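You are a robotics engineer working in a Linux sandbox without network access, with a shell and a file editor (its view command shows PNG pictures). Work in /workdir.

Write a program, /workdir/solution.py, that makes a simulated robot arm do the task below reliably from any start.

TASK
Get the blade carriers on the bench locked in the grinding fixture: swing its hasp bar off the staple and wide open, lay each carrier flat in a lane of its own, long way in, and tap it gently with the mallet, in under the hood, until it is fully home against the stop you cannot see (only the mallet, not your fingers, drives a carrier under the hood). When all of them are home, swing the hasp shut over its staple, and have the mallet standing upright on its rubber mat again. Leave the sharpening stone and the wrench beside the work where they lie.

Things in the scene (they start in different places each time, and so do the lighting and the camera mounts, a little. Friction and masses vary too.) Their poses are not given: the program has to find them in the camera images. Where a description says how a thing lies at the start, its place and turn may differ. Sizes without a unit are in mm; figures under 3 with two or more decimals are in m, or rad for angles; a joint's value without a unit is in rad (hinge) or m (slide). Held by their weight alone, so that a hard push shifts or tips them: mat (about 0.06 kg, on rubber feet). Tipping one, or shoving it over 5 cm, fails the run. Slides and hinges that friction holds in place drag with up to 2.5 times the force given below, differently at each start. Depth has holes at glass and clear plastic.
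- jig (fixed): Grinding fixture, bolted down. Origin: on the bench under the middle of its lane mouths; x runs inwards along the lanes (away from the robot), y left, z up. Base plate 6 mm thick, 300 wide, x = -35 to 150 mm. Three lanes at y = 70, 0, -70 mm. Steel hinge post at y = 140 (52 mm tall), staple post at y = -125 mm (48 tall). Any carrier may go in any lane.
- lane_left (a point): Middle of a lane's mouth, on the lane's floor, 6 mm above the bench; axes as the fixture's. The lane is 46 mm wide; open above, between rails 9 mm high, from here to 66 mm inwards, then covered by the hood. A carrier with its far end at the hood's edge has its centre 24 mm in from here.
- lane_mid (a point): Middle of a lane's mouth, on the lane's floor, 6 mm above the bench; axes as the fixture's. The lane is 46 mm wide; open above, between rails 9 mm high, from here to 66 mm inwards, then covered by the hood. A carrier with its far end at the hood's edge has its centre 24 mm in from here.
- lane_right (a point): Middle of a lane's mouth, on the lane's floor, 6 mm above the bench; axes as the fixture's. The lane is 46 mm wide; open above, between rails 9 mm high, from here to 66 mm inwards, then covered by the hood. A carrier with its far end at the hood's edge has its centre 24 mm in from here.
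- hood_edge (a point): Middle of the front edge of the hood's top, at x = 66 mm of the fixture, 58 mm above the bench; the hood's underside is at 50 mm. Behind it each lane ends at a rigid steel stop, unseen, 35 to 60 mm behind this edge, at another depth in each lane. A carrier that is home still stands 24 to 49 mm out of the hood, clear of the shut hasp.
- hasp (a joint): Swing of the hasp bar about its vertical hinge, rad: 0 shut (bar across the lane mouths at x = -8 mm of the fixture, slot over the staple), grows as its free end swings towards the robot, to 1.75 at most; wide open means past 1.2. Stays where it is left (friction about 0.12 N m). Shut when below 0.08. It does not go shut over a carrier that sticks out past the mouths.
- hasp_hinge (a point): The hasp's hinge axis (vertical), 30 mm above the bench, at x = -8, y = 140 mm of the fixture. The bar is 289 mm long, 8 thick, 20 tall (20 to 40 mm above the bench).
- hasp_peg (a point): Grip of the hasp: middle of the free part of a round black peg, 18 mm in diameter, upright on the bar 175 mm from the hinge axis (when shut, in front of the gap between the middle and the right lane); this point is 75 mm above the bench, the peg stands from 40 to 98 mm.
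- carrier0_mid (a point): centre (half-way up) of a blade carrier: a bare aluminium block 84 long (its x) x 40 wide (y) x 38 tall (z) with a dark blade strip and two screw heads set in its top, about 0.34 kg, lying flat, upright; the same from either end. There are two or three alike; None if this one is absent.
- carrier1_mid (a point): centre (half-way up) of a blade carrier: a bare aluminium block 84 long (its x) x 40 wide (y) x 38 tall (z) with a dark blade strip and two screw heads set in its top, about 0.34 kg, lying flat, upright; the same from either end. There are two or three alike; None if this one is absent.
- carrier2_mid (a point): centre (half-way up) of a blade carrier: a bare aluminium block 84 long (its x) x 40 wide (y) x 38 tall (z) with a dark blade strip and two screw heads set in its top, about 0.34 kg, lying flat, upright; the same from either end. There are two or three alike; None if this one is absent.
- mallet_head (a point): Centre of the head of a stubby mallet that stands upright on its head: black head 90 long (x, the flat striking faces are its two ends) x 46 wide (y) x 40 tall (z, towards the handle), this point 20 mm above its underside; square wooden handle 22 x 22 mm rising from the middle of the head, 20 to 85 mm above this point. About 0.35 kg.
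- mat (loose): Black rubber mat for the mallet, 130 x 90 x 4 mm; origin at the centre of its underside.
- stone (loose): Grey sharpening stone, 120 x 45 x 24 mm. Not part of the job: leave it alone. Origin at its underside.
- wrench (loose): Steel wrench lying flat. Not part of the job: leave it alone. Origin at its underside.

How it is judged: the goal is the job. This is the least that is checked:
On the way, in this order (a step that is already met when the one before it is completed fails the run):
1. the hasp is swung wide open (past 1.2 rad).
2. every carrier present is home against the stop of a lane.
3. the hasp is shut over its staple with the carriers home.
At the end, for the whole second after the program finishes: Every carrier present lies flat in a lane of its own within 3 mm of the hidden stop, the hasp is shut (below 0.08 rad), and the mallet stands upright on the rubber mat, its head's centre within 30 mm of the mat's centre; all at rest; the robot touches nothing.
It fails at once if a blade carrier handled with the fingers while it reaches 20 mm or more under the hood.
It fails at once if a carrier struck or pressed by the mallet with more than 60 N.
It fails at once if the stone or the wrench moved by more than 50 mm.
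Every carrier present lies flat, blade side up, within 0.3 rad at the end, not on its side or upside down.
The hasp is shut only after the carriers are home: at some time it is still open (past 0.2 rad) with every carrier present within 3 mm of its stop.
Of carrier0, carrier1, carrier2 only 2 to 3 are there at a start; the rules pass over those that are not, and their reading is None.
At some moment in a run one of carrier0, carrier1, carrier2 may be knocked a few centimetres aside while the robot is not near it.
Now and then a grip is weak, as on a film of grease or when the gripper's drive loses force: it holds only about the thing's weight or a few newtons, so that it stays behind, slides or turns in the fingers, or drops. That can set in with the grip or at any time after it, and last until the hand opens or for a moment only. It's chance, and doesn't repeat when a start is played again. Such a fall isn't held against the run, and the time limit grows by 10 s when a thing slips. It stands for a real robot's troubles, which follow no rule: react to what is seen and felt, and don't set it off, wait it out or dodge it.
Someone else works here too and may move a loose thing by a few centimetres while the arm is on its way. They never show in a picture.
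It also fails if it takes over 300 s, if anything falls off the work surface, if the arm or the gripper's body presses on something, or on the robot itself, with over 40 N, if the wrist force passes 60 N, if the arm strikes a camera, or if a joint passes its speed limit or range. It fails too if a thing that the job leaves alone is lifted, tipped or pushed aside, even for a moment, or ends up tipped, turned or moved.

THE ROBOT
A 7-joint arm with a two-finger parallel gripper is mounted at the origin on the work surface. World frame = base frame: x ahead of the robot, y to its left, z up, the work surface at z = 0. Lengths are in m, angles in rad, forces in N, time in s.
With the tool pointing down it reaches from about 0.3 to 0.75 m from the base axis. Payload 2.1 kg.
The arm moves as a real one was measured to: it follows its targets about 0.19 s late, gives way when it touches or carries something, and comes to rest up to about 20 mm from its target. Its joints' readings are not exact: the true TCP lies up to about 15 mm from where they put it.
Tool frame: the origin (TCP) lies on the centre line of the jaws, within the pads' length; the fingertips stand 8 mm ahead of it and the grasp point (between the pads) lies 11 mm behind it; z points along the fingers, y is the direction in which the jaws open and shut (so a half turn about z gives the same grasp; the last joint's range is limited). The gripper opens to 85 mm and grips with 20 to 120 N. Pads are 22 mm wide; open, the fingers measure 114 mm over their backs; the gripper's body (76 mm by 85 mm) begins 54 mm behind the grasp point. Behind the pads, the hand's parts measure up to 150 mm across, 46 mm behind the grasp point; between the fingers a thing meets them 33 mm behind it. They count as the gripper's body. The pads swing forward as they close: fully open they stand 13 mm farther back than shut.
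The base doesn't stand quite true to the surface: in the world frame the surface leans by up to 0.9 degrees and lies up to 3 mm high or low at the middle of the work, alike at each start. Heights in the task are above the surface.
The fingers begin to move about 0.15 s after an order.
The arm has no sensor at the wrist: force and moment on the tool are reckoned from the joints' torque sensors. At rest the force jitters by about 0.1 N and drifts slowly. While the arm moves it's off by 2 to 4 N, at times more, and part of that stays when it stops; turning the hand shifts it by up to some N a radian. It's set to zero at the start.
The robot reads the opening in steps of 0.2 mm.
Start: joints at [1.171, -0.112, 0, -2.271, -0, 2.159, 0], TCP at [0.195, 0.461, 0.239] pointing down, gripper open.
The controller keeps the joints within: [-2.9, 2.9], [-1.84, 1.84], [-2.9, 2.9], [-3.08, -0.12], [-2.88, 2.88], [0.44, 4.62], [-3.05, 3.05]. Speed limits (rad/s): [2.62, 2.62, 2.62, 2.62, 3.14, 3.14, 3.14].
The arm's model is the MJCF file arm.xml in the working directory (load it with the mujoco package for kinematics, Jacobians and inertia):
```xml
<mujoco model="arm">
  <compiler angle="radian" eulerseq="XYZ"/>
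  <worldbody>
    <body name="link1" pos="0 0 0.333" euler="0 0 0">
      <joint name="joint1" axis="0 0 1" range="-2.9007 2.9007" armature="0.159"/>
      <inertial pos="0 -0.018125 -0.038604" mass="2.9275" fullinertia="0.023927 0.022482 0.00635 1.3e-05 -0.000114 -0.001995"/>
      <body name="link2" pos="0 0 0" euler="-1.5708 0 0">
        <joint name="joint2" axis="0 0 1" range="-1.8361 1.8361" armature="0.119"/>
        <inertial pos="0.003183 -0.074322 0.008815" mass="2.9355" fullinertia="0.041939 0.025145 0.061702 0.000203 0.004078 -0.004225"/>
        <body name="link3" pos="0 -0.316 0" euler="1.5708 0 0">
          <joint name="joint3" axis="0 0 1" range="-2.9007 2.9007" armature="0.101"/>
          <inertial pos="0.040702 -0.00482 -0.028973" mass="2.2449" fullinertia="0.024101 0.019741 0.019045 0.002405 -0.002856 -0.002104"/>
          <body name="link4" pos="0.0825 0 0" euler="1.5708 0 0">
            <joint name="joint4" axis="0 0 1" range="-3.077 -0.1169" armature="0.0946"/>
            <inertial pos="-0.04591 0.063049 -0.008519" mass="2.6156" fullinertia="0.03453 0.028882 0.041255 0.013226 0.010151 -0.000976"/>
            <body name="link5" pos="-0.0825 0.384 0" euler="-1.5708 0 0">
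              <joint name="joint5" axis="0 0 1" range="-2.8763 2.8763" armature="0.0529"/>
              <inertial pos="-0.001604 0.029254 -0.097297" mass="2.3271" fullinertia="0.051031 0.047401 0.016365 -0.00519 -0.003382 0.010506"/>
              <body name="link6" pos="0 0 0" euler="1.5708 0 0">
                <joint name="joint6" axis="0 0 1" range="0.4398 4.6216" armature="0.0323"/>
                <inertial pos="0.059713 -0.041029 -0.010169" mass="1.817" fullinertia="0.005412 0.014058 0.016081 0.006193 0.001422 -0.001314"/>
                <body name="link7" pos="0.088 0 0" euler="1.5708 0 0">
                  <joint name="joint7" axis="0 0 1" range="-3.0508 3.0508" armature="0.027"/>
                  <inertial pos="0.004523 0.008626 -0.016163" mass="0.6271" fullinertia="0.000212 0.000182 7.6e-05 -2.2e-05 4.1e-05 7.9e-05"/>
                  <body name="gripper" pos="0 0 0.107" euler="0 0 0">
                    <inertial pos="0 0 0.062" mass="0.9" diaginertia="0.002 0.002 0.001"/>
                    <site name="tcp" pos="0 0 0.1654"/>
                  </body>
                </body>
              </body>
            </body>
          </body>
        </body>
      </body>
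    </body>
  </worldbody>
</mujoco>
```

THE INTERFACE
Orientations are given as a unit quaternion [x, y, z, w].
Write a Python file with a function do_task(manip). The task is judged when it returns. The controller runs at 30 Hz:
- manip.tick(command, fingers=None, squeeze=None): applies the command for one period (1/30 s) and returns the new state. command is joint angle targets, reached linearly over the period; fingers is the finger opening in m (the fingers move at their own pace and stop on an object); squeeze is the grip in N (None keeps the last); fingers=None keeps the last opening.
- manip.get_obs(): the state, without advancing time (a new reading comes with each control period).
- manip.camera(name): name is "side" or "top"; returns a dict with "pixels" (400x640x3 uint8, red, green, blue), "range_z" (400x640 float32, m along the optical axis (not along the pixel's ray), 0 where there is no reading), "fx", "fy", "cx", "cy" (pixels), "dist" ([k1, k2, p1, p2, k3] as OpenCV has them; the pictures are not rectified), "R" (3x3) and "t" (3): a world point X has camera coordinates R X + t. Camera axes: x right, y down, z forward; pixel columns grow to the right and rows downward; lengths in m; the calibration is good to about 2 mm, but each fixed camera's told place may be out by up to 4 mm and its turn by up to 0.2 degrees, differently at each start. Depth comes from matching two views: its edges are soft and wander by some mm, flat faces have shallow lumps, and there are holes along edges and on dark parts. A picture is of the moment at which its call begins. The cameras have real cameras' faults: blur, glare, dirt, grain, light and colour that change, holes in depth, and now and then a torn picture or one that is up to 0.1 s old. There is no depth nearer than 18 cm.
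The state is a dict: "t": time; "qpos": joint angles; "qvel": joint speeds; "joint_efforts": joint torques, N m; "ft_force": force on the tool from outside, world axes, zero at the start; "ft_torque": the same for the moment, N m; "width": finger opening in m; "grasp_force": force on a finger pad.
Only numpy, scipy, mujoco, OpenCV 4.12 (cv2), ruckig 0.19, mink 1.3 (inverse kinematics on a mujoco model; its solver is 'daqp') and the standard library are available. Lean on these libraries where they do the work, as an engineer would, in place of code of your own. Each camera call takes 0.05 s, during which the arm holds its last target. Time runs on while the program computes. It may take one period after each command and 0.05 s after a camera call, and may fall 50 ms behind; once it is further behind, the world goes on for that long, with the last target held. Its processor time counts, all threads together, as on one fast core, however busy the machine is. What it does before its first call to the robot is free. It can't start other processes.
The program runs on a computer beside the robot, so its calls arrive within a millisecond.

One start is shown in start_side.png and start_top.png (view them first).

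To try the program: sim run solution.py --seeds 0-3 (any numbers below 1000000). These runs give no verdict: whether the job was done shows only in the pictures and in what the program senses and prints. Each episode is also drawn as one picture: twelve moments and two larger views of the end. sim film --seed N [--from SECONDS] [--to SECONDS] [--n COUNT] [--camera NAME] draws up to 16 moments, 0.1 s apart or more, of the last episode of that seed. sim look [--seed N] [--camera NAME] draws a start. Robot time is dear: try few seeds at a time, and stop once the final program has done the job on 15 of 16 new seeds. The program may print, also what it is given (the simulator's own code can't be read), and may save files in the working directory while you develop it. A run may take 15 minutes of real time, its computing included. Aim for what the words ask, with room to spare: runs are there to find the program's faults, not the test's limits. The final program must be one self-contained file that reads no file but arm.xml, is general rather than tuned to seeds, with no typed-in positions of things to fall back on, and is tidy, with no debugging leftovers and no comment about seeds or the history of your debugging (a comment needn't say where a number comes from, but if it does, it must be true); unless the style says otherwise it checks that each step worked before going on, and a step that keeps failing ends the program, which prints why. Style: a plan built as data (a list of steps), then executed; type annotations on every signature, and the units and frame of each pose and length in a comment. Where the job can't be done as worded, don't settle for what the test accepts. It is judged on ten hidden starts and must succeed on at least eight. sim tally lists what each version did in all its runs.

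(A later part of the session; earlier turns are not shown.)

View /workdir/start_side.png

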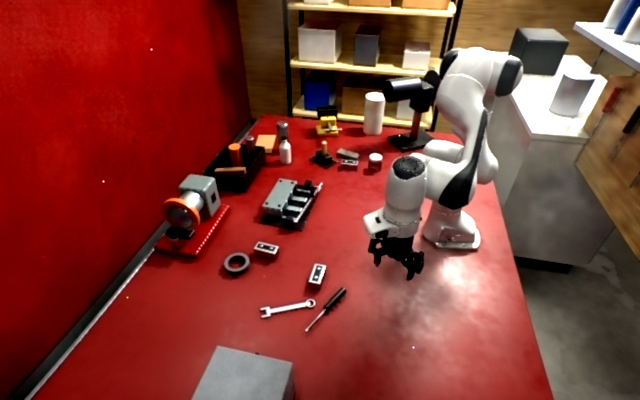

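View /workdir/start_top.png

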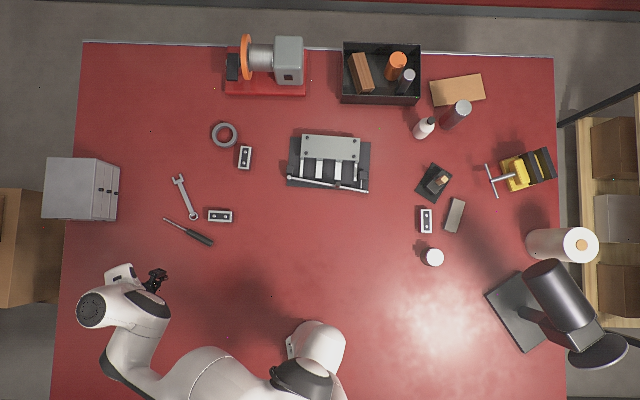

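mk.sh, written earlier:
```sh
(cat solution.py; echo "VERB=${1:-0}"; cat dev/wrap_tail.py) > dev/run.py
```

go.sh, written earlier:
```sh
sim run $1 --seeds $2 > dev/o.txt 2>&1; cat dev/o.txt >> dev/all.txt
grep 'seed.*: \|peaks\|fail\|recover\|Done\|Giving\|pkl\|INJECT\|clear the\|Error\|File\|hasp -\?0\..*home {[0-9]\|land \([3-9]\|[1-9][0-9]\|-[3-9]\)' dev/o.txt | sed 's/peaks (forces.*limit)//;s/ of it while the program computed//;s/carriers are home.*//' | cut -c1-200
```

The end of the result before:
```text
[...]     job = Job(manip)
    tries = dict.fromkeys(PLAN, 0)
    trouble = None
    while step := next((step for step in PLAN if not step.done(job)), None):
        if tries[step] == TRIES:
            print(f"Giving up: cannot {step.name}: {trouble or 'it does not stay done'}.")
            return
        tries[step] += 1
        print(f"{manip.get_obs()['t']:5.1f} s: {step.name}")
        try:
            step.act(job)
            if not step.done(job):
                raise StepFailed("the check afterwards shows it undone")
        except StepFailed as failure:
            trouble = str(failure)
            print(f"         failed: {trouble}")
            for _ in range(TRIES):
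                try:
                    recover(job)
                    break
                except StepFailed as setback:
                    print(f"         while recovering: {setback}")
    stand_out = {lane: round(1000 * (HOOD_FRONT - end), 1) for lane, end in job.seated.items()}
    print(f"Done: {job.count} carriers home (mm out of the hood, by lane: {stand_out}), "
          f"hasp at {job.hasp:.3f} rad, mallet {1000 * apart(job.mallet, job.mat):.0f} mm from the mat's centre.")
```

```bash
cd /workdir; PYTHONPATH=dev python - <<'E'
from ed import edit
def between(a,b):
    s=open('solution.py').read();return s[s.index(a):s.index(b)]
land=between("def land(","def recover")
edit('solution.py',
("""# The arm as springs and dampers at the tool (world axes: N/m, N m/rad and those times s) and in
# the joints (N m/rad, N m s/rad) with dry friction (N m), rounded from a fit to its motion.""",
"""# A rough model of how the arm follows its targets: springs and dampers at the tool (N/m,
# N m/rad and those times s) and in the joints (N m/rad, N m s/rad), and dry friction (N m)."""),
("min(outline[0, 2] + 0.06, TRAVEL_Z)","min(outline[:, 2].max() + 0.08, TRAVEL_Z)"),
(land,""),("def pick_up(",land+"def pick_up("),
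("""    if apart(arm.target, job.mallet) < 0.02 and arm.target[2] < job.mallet[2] + MALLET_GRIP_Z + 0.003:
""","""    if apart(arm.target, job.mallet) < 0.02:  # it still stands where it was gripped
"""),
("""        aim = end + 0.020
        hard = arm.feel(face_at(aim), 0.04, TAP)
""","""        hard = arm.feel(face_at(end + TAP_STROKE), TAP_SPEED, TAP)
"""),("reached - 0.009","reached - TAP_BACKSWING"),
("FINGER_THICKNESS, PAD_WIDTH =","TAP_STROKE, TAP_BACKSWING, TAP_SPEED = 0.020, 0.009, 0.04  # m, m, m/s\nFINGER_THICKNESS, PAD_WIDTH ="),
("""    spots = [carrier + np.r_[step, 0.0] for step in grid(-0.14, 0.14, -0.14, 0.14, -carrier[2], 0.02).reshape(-1, 3)]
""","""    steps = grid(-0.14, 0.14, -0.14, 0.14, -carrier[2], 0.02).reshape(-1, 3)  # m, bench axes
    spots = [carrier + np.r_[step, 0.0] for step in steps]
"""),
("""    along, opening = max([(a, o) for a in (0.0, 0.01, -0.01, 0.02, -0.02) for o in (0.074, 0.064, 0.054)], key=room)
""","""    choices = product((0.0, 0.01, -0.01, 0.02, -0.02), (0.074, 0.064, 0.054))  # m, the preferred first
    along, opening = max(choices, key=room)
"""),("from typing","from itertools import product\nfrom typing"),
(between("def lay_carrier","    free = [y"),'''def next_carrier(job: Job) -> Pose:
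    """The nearest loose carrier, with the hasp bar swung off it if it leaves no room for a finger."""
    arm = job.arm
    for y in (0.4, -0.4):  # m: the arm may be hiding the carrier, so stand to either side
        if not job.loose:
            arm.swing(np.array([0.25, y, TRAVEL_Z, 0.0]))
            arm.settle(0.003)
            job.look("top")
            job.note_loose()
    if not job.loose:
        raise StepFailed("a carrier is missing, or does not lie blade side up")
    carrier = min(job.loose, key=partial(apart, arm.target))
    along, across, _ = local(hasp_frame(job.fixture, job.hasp), corners(carrier, CARRIER)).T  # m, hasp frame
    if along.mean() > 0.08 and along.min() < BAR_LENGTH and abs(across).min() < 0.028:
        swing_hasp(job, (HASP_WIDEST,) if across.mean() > 0 else (HASP_WIDEST, HASP_OPEN + 0.08))
    return min(job.loose, key=partial(apart, carrier), default=carrier)


def lay_carrier(job: Job) -> None:
    """Lay a loose carrier in the nearest free lane, just short of the hood."""
    arm = job.arm
    carrier = take_carrier(job, next_carrier(job))
'''),
("""                    print(f"         while recovering: {setback}")
""","""                    trouble = str(setback)
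                    print(f"         while recovering: {trouble}")
            else:
                print(f"Giving up: cannot recover from failing to {step.name}: {trouble}.")
                return
"""),
)
E
sed -i 's/;s\/carriers are home.\*\/\///; s/\\|hasp -[^|]*|land/\\|land/' dev/go.sh; cat dev/go.sh; rm data/r_*
sh dev/mk.sh 0; cat dev/run.py dev/inject.py > dev/runi.py; sh dev/go.sh dev/runi.py 121,132,144,11,139,100,101,102
```

```text
sim run $1 --seeds $2 > dev/o.txt 2>&1; cat dev/o.txt >> dev/all.txt
grep 'seed.*: \|peaks\|fail\|recover\|Done\|Giving\|pkl\|INJECT\|clear the\|Error\|File\|land \([3-9]\|[1-9][0-9]\|-[3-9]\)' dev/o.txt | sed 's/peaks (forces.*limit)//;s/ of it while the program computed//' | cut -c1-200
seed 121: ran (170.69 s, 15.79 s)
  : {'wrist_N': 8.98, 'joint_speed': 0.57}; upsets: ['carrier1 knocked at 80.9 s', 'carrier0 was moved 15 mm at 82.6 s']
          [69.3] INJECT drop at [-38. 345.  96.]
             failed: it slipped out of the fingers
             failed: the carrier is not where it was
             failed: the check afterwards shows it undone
          [136.7] land -5.5
             failed: the check afterwards shows it undone
          [155.9] land -5.8
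             failed: the check afterwards shows it undone
             failed: the carrier is not where it was
             failed: the carrier is not where it was
    Giving up: cannot lay carrier 3 in a lane: the carrier is not where it was.
    /workdir/data/r_578709.pkl
seed 132: ran (200.3 s, 14.58 s)
  : {'wrist_N': 26.63, 'joint_speed': 0.53}
     23.6 s: clear the hasp's way
          [80.6] INJECT drop at [-208. -125.   93.]
             failed: it slipped out of the fingers
             failed: the carrier is not where it was
          [130.5] INJECT drop at [-14.  70.  83.]
             failed: the carrier sticks short of where a stop can be
          [148.9] land 22.4
    Done: 2 carriers home (mm out of the hood, by lane: {0: 35.2, 2: 26.9}), hasp at 0.005 rad, mallet 2 mm from the mat's centre.
    /workdir/data/r_614821.pkl
seed 144: ran (218.37 s, 13.84 s)
  : {'wrist_N': 26.16, 'joint_speed': 0.56}; upsets: ['carrier0 was moved 30 mm at 60.0 s']
          [69.1] INJECT drop at [ -69. -320.   91.]
             failed: it slipped out of the fingers
             failed: the carrier is not where it was
          [141.3] INJECT drop at [-20.  69.  88.]
             failed: the carrier sticks short of where a stop can be
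          [157.1] land 19.9
    Done: 3 carriers home (mm out of the hood, by lane: {0: 35.3, 1: 43.2, 2: 27.1}), hasp at -0.000 rad, mallet 1 mm from the mat's centre.
    /workdir/data/r_617612.pkl
seed 11: ran (212.77 s, 12.32 s)
  : {'wrist_N': 24.83, 'joint_speed': 0.56}; upsets: ['carrier2 knocked at 25.6 s']
          [68.2] INJECT drop at [ -15. -238.   96.]
             failed: it slipped out of the fingers
          [135.9] INJECT drop at [-95.  42.  84.]
             failed: the mallet was stopped short of the carrier
          [145.9] land 27.0
    Done: 3 carriers home (mm out of the hood, by lane: {0: 37.5, 1: 44.6, 2: 28.7}), hasp at 0.010 rad, mallet 10 mm from the mat's centre.
    /workdir/data/r_542883.pkl
seed 139: ran (117.04 s, 12.16 s)
  : {'wrist_N': 10.94, 'joint_speed': 0.55}; upsets: ['carrier2 knocked at 33.9 s']
          [67.5] INJECT drop at [-138. -401.   94.]
             failed: it slipped out of the fingers
             failed: the carrier is not where it was
          [96.3] land 12.4
          [99.6] land 12.8
          [102.2] land 12.5
          [104.6] land 12.5
             failed: the check afterwards shows it undone
             failed: the carrier is not where it was
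             failed: the carrier is not where it was
    Giving up: cannot lay carrier 2 in a lane: the carrier is not where it was.
    /workdir/data/r_612236.pkl
seed 100: ran (157.68 s, 16.63 s)
  : {'wrist_N': 9.81, 'joint_speed': 0.56}; upsets: ['carrier2 knocked at 8.7 s']
          [68.6] INJECT drop at [-102.  241.   94.]
             failed: it slipped out of the fingers
             failed: the check afterwards shows it undone
             failed: a carrier is missing, or does not lie blade side up
             failed: a carrier is missing, or does not lie blade side up
             failed: a carrier is missing, or does not lie blade side up
             failed: a carrier is missing, or does not lie blade side up
    Giving up: cannot lay carrier 3 in a lane: a carrier is missing, or does not lie blade side up.
    /workdir/data/r_601187.pkl
seed 101: ran (187.49 s, 11.89 s)
  : {'wrist_N': 23.46, 'joint_speed': 0.57}; upsets: ['carrier1 knocked at 34.6 s']
          [80.6] INJECT drop at [  10. -264.   96.]
             failed: it slipped out of the fingers
          [122.7] INJECT drop at [-21.  71.  84.]
             failed: the hand ran into something
          [134.9] land 23.2
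    Done: 2 carriers home (mm out of the hood, by lane: {0: 36.1, 2: 28.0}), hasp at 0.005 rad, mallet 1 mm from the mat's centre.
    /workdir/data/r_634663.pkl
seed 102: ran (188.67 s, 11.25 s)
  : {'wrist_N': 22.2, 'joint_speed': 0.56}; upsets: ['carrier0 was moved 26 mm at 3.3 s', 'carrier2 knocked at 11.6 s']
          [67.4] INJECT drop at [-85. 260.  97.]
             failed: it slipped out of the fingers
             failed: it slipped out of the fingers
          [127.6] INJECT drop at [-96.  25.  84.]
             failed: the carrier sticks short of where a stop can be
          [137.9] land 21.8
    Done: 2 carriers home (mm out of the hood, by lane: {0: 35.7, 1: 43.4}), hasp at 0.005 rad, mallet 1 mm from the mat's centre.
    /workdir/data/r_596827.pkl
seed 11 drawn, picture: /workdir/pics/film_111_11.png
seed 100 drawn, picture: /workdir/pics/film_111_100.png
seed 101 drawn, picture: /workdir/pics/film_111_101.png
seed 102 drawn, picture: /workdir/pics/film_111_102.png
seed 121 drawn, picture: /workdir/pics/film_111_121.png
seed 132 drawn, picture: /workdir/pics/film_111_132.png
seed 139 drawn, picture: /workdir/pics/film_111_139.png
seed 144 drawn, picture: /workdir/pics/film_111_144.png
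```

```bash
cd /workdir; cat > dev/t6.py <<'E'
from ld import *
R=[]
for n,T,P in [(578709,70,(-.04,.25)),(612236,68,(-.1,-.3)),(601187,69,(-.1,.2)),(617612,70,(-.1,-.3))]:
    log,V,F=load(n);W=[(t,v) for t,v in V if t>T];W=W[:3]+W[-2:];print([round(t) for t,v in W]);r=[]
    for t,v in W:
        Q=S.shifted(F,*P,.04);im=crop(v,Q,180,2).copy()
        for c in S.find_carriers(v):cv2.circle(im,tuple(((v.project(c[:3]+[0,0,.038])-v.project(Q[:3])+90)*2).astype(int)),30,(0,255,0),1)
        r.append(im)
    R.append(np.hstack(r))
cv2.imwrite('pics/m.png',np.vstack(R))
E
python dev/t6.py; grep -B3 -A2 'failed: it slipped' dev/o.txt | tail -8
```

View /workdir/pics/m.png

```text
[74, 77, 80, 167, 169]
[71, 74, 75, 114, 115]
[73, 78, 96, 154, 156]
[73, 75, 77, 202, 216]
          [67.4] INJECT drop at [-85. 260.  97.]
             failed: it slipped out of the fingers
          [72.4] inspect hasp 1.430 {0: -31.1} home {} loose 1 mal-mat 9
     72.4 s: lay carrier 2 in a lane
          [80.3] pick_up [0.5562 0.2938 0.015  0.77  ] 0.054 gave [0.8 0.4 0.7] w 0.0380 f 101
             failed: it slipped out of the fingers
          [86.1] inspect hasp 1.430 {0: -31.1} home {} loose 1 mal-mat 9
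     86.1 s: lay carrier 2 in a lane
```

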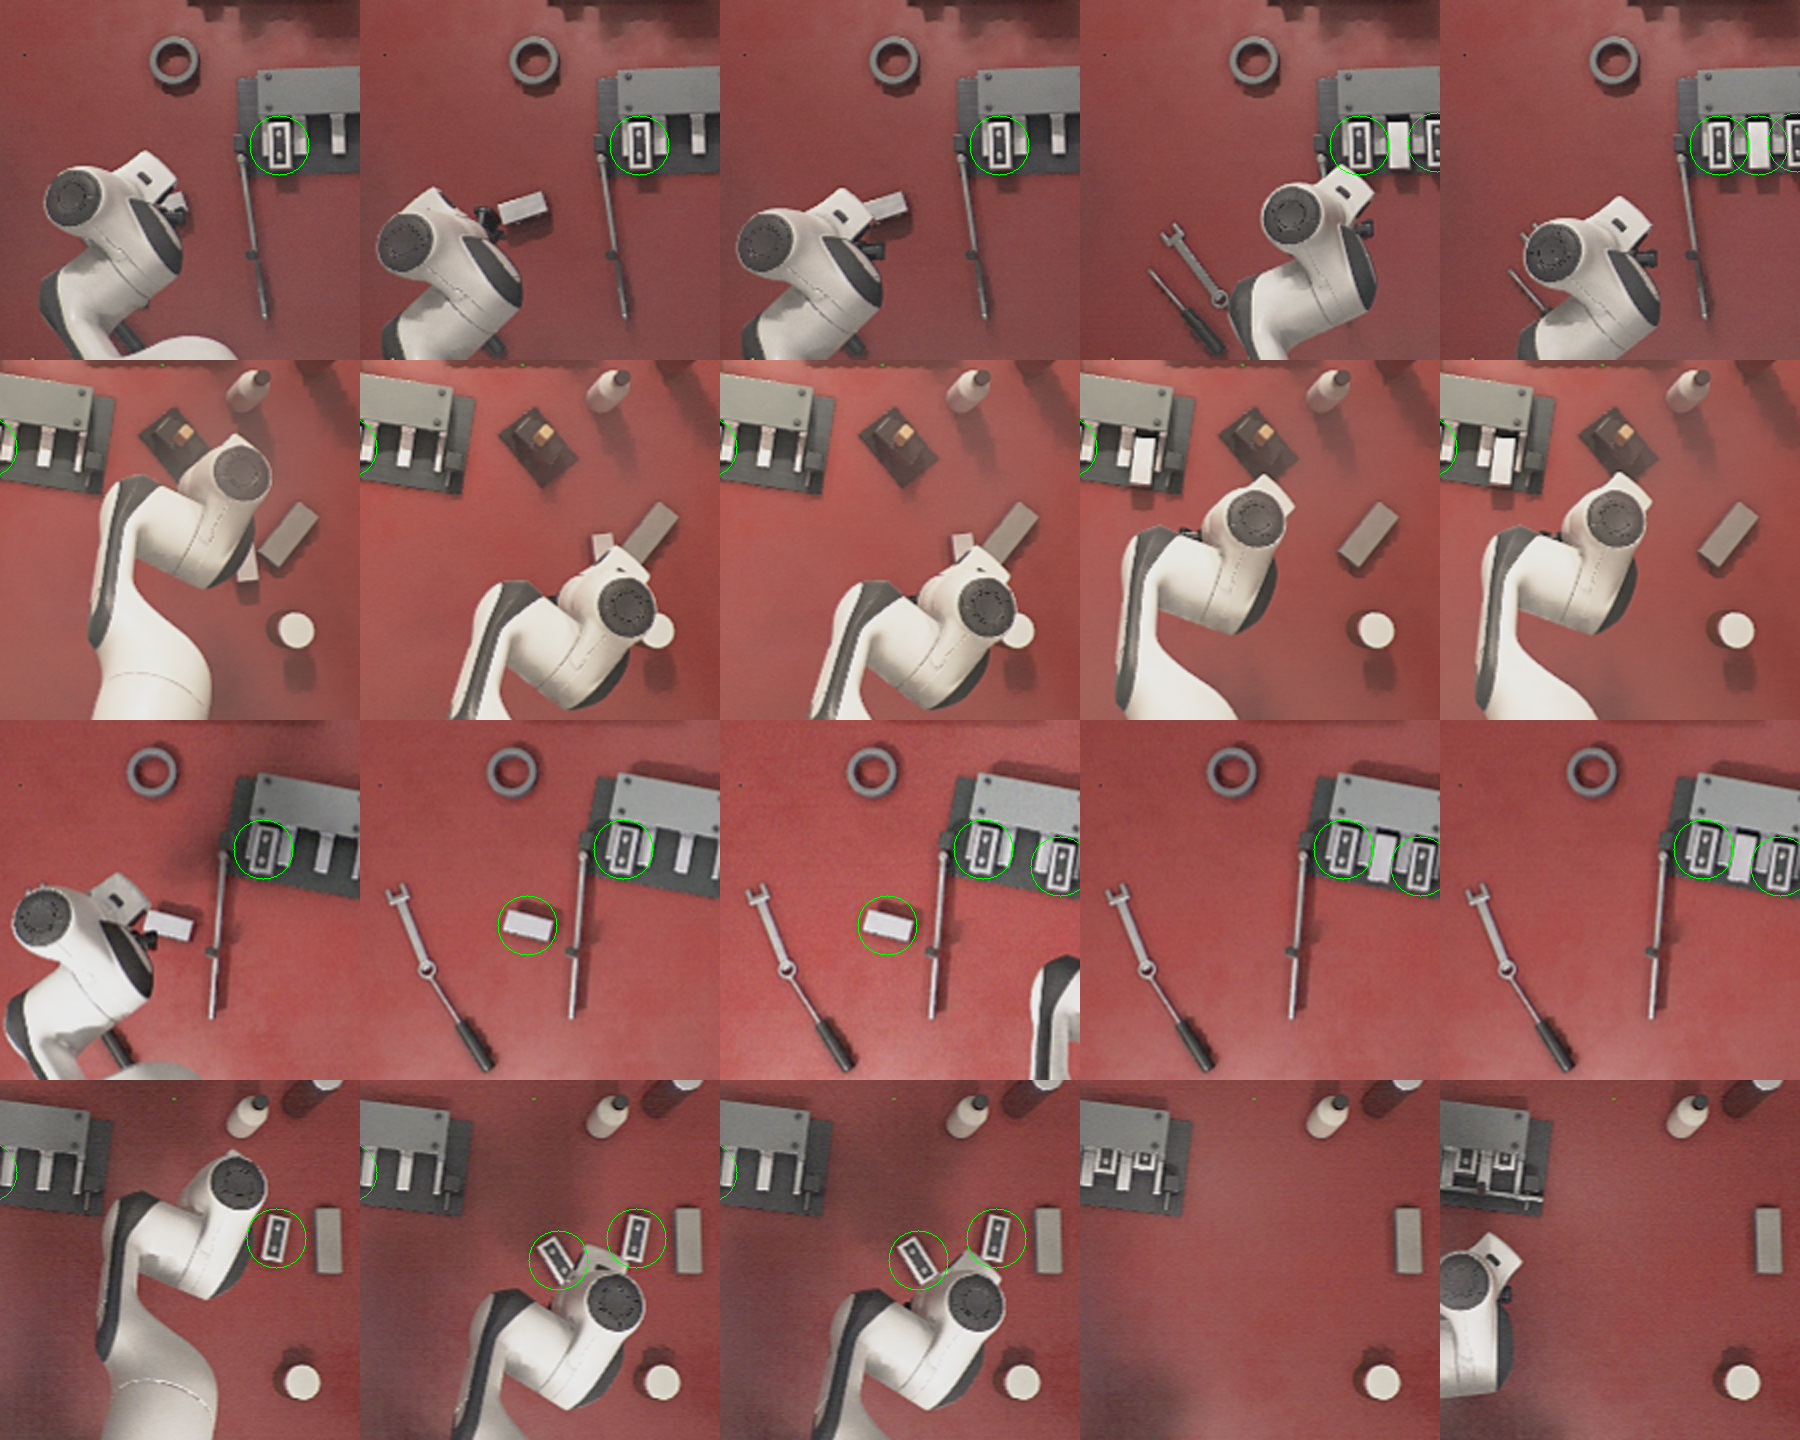

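```bash
cd /workdir; PYTHONPATH=dev python - <<'E'
from ed import edit
def between(a,b):
    s=open('solution.py').read();return s[s.index(a):s.index(b)]
edit('solution.py',
("from scipy.optimize","from scipy.interpolate import CubicSpline\nfrom scipy.ndimage import gaussian_filter1d\nfrom scipy.optimize"),
(between("    def move(","    def swing("),'''    def move(self, goal: Pose, speed: float, stop: Callable[[], bool] | None = None,
             height: Callable[[float], float] | None = None) -> bool:
        """Go straight to goal at up to speed (m/s), at z = height(0..1) (m) if that is given.
        True if stop() ended the move."""
        start, change = self.target, goal - self.target

        def path(s: float) -> Pose:
            return start + s * change if height is None else at_height(start + s * change, height(s))

        return self.follow(path, float(np.linalg.norm(change * [1, 1, 1, TURN_RADIUS])), speed, stop)

'''),
("""    def feel(self, goal: Pose, speed: float, limit: float) -> Pose | None:
        \"\"\"Go straight towards goal until""","""    def feel(self, goal: Pose, speed: float, limit: float,
             height: Callable[[float], float] | None = None) -> Pose | None:
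        \"\"\"Move towards goal until"""),
("@ way > limit):","@ way > limit, height):"),
("""        way = (goal - self.target)[:3]
""","""        way = (goal - self.target)[:3] * [1, 1, height is None]
"""),
(between("def carry(","def let_go"),'''def carry(job: Job, hand: Pose, margin: float = CARRY_MARGIN) -> None:
    """Carry the held thing to above the hand pose, only a margin (m) over what is under it on
    the way, so that it has not far to fall."""
    arm = job.arm
    hang, yaw = (MALLET_GRIP_Z, np.pi / 2) if job.has_mallet else (CARRIER_GRIP_Z, 0.0)  # m, rad in the hand
    things = obstacles(job)

    def ground(pose: Pose) -> float:  # m, the highest that may be under the thing or near the hand
        x, y, _ = abs(local(shifted(pose, yaw=yaw), things).T)
        near = np.where(things[:, 2] > HOOD_TOP + 0.01, np.hypot(x, y) < 0.085, (x < 0.057) & (y < 0.045))
        unseen = job.view.sample(job.view.covered, corners(at_height(pose, 0.0), (0.1, 0.1, 0.0))).any()
        return float(things[near, 2].max(initial=STONE_TOP if unseen else LANE_FLOOR))

    shares = np.linspace(0, 1, 50)
    length = max(apart(arm.target, hand), 0.02)  # m
    needed = np.array([ground(pose) for pose in np.linspace(arm.target, hand, len(shares))]) + margin + hang
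    needed[[0, -1]] = np.maximum(needed[[0, -1]], [arm.target[2] + 0.012, hand[2] + 0.012])
    ramps = needed - 0.6 * np.maximum(length * abs(shares[:, None] - shares) - 0.025, 0.0)
    heights = gaussian_filter1d(ramps.max(axis=1), 0.014 / length * len(shares), mode="nearest")
    arm.move(shifted(arm.target, z=0.008), SLOW)
    arm.move(at_height(arm.target, heights[0]), BRISK)
    if arm.feel(at_height(hand, heights[-1]), CARRYING, BUMP, CubicSpline(shares, heights)) is not None:
        raise StepFailed("what the hand carried ran into something")


'''),
("hand: Pose, margin: float = 0.022)","hand: Pose, margin: float = CARRY_MARGIN)"),
("FINGER_THICKNESS, PAD_WIDTH =","CARRY_MARGIN = 0.022  # m under a carried thing\nFINGER_THICKNESS, PAD_WIDTH ="),
("0.40, 0.20, 0.15,","0.40, 0.18, 0.15,"),
("""    def note_loose(self) -> None:
        \"\"\"Update the loose carriers from the latest view, remembering those that the arm hides.\"\"\"
""","""    def note_carriers(self, with_lanes: bool = False) -> None:
        \"\"\"Update the loose carriers, and perhaps those in lanes, from the latest view. Loose ones
        that the arm hides are remembered.\"\"\"
        count = self.count
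        if with_lanes:
            self.seated = find_seated(self.view, self.fixture)
            self.home = {lane: end for lane, end in self.home.items()
                         if lane in self.seated and self.seated[lane] > end - 0.005}

"""),
("""        hidden = [pose for pose in self.loose if all(apart(pose, other) > 0.04 for other in seen)
                  and self.view.sample(self.view.covered, corners(pose, CARRIER)).any()]
        self.loose = seen + [pose for pose in hidden if not in_lane(pose)]
""","""
        def from_seen(pose: Pose) -> float:  # m
            return min((apart(pose, other) for other in seen), default=1.0)

        hidden = [pose for pose in self.loose if from_seen(pose) > 0.04 and not in_lane(pose)
                  and self.view.sample(self.view.covered, corners(pose, CARRIER)).any()]
        missing = max(count - len(self.seated) - len(seen), 0)
        self.loose = seen + sorted(hidden, key=from_seen, reverse=True)[:missing]
"""),
("""        self.seated = find_seated(self.view, self.fixture)
        self.home = {lane: end for lane, end in self.home.items()
                     if lane in self.seated and self.seated[lane] > end - 0.005}
        self.note_loose()
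""","        self.note_carriers(with_lanes=True)\n"),
)
E
sed -i 's/note_loose/note_carriers/' solution.py; rm data/r_*
sh dev/mk.sh 0; cat dev/run.py dev/inject.py > dev/runi.py; sh dev/go.sh dev/runi.py 121,139,100,109,115,103
```

```text
seed 121: ran (198.18 s, 17.13 s)
  : {'wrist_N': 12.26, 'joint_speed': 0.57}; upsets: ['carrier1 knocked at 80.0 s', 'carrier0 was moved 15 mm at 81.6 s']
          [53.7] land -8.3
          [68.5] INJECT drop at [-36. 331.  76.]
             failed: it slipped out of the fingers
             failed: the carrier is not where it was
             failed: the check afterwards shows it undone
          [138.2] land -5.7
             failed: the check afterwards shows it undone
             failed: it slipped out of the fingers
          [171.6] land -5.6
             failed: the check afterwards shows it undone
          [191.5] land -5.8
             failed: the check afterwards shows it undone
    Giving up: cannot lay carrier 3 in a lane: the check afterwards shows it undone.
    /workdir/data/r_578742.pkl
seed 139: ran (182.69 s, 12.62 s)
  : {'wrist_N': 25.1, 'joint_speed': 0.55}; upsets: ['carrier2 knocked at 33.9 s']
          [69.0] INJECT drop at [-137. -398.   81.]
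             failed: it slipped out of the fingers
             failed: the carrier is not where it was
          [120.3] INJECT drop at [-91. -69.  85.]
             failed: the carrier sticks short of where a stop can be
          [132.5] land 23.2
    Done: 2 carriers home (mm out of the hood, by lane: {0: 36.0, 2: 28.6}), hasp at 0.010 rad, mallet 1 mm from the mat's centre.
    /workdir/data/r_612224.pkl
seed 100: ran (173.32 s, 15.32 s)
  : {'wrist_N': 10.11, 'joint_speed': 0.58}; upsets: ['carrier2 knocked at 8.7 s']
          [67.0] INJECT drop at [-101.  239.   80.]
             failed: it slipped out of the fingers
             failed: it slipped out of the fingers
          [146.3] INJECT drop at [-15. -97. 135.]
             failed: it slipped out of the fingers
             failed: no upright mallet is to be seen
             failed: no upright mallet is to be seen
             failed: no upright mallet is to be seen
             failed: no upright mallet is to be seen
    Giving up: cannot take the mallet: no upright mallet is to be seen.
    /workdir/data/r_601108.pkl
seed 109: ran (243.54 s, 16.71 s)
  : {'wrist_N': 27.01, 'joint_speed': 0.55}
     24.1 s: clear the hasp's way
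             failed: it slipped out of the fingers
     37.4 s: clear the hasp's way
          [51.4] land 8.1
          [92.2] land 3.5
          [106.4] INJECT drop at [-104.  372.   78.]
             failed: it slipped out of the fingers
          [174.9] INJECT drop at [-49.   0.  84.]
             failed: the carrier sticks short of where a stop can be
          [185.5] land 23.9
    Done: 3 carriers home (mm out of the hood, by lane: {0: 35.1, 1: 43.1, 2: 27.0}), hasp at -0.005 rad, mallet 2 mm from the mat's centre.
    /workdir/data/r_612272.pkl
seed 115: ran (205.16 s, 11.29 s)
  : {'wrist_N': 22.1, 'joint_speed': 0.57}; upsets: ['carrier0 knocked at 36.5 s']
          [66.4] INJECT drop at [ 16. 242.  82.]
             failed: it slipped out of the fingers
          [129.7] INJECT drop at [-13.  70.  83.]
             failed: the mallet was stopped short of the carrier
          [144.4] land 21.8
    Done: 3 carriers home (mm out of the hood, by lane: {0: 35.1, 1: 43.4, 2: 26.6}), hasp at -0.005 rad, mallet 1 mm from the mat's centre.
    /workdir/data/r_570871.pkl
seed 103: ran (207.53 s, 11.8 s)
  : {'wrist_N': 25.33, 'joint_speed': 0.53}; upsets: ['carrier0 was moved 18 mm at 9.2 s', 'carrier1 knocked at 25.0 s']
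     23.3 s: clear the hasp's way
          [84.6] INJECT drop at [-64. 424.  80.]
             failed: it slipped out of the fingers
             failed: the carrier is not where it was
          [136.6] INJECT drop at [-64.  69.  82.]
             failed: the mallet was stopped short of the carrier
          [150.0] land 25.5
    Done: 2 carriers home (mm out of the hood, by lane: {0: 35.5, 2: 27.5}), hasp at -0.000 rad, mallet 1 mm from the mat's centre.
    /workdir/data/r_617788.pkl
seed 100 drawn, picture: /workdir/pics/film_117_100.png
seed 103 drawn, picture: /workdir/pics/film_117_103.png
seed 109 drawn, picture: /workdir/pics/film_117_109.png
seed 115 drawn, picture: /workdir/pics/film_117_115.png
seed 121 drawn, picture: /workdir/pics/film_117_121.png
seed 139 drawn, picture: /workdir/pics/film_117_139.png
```

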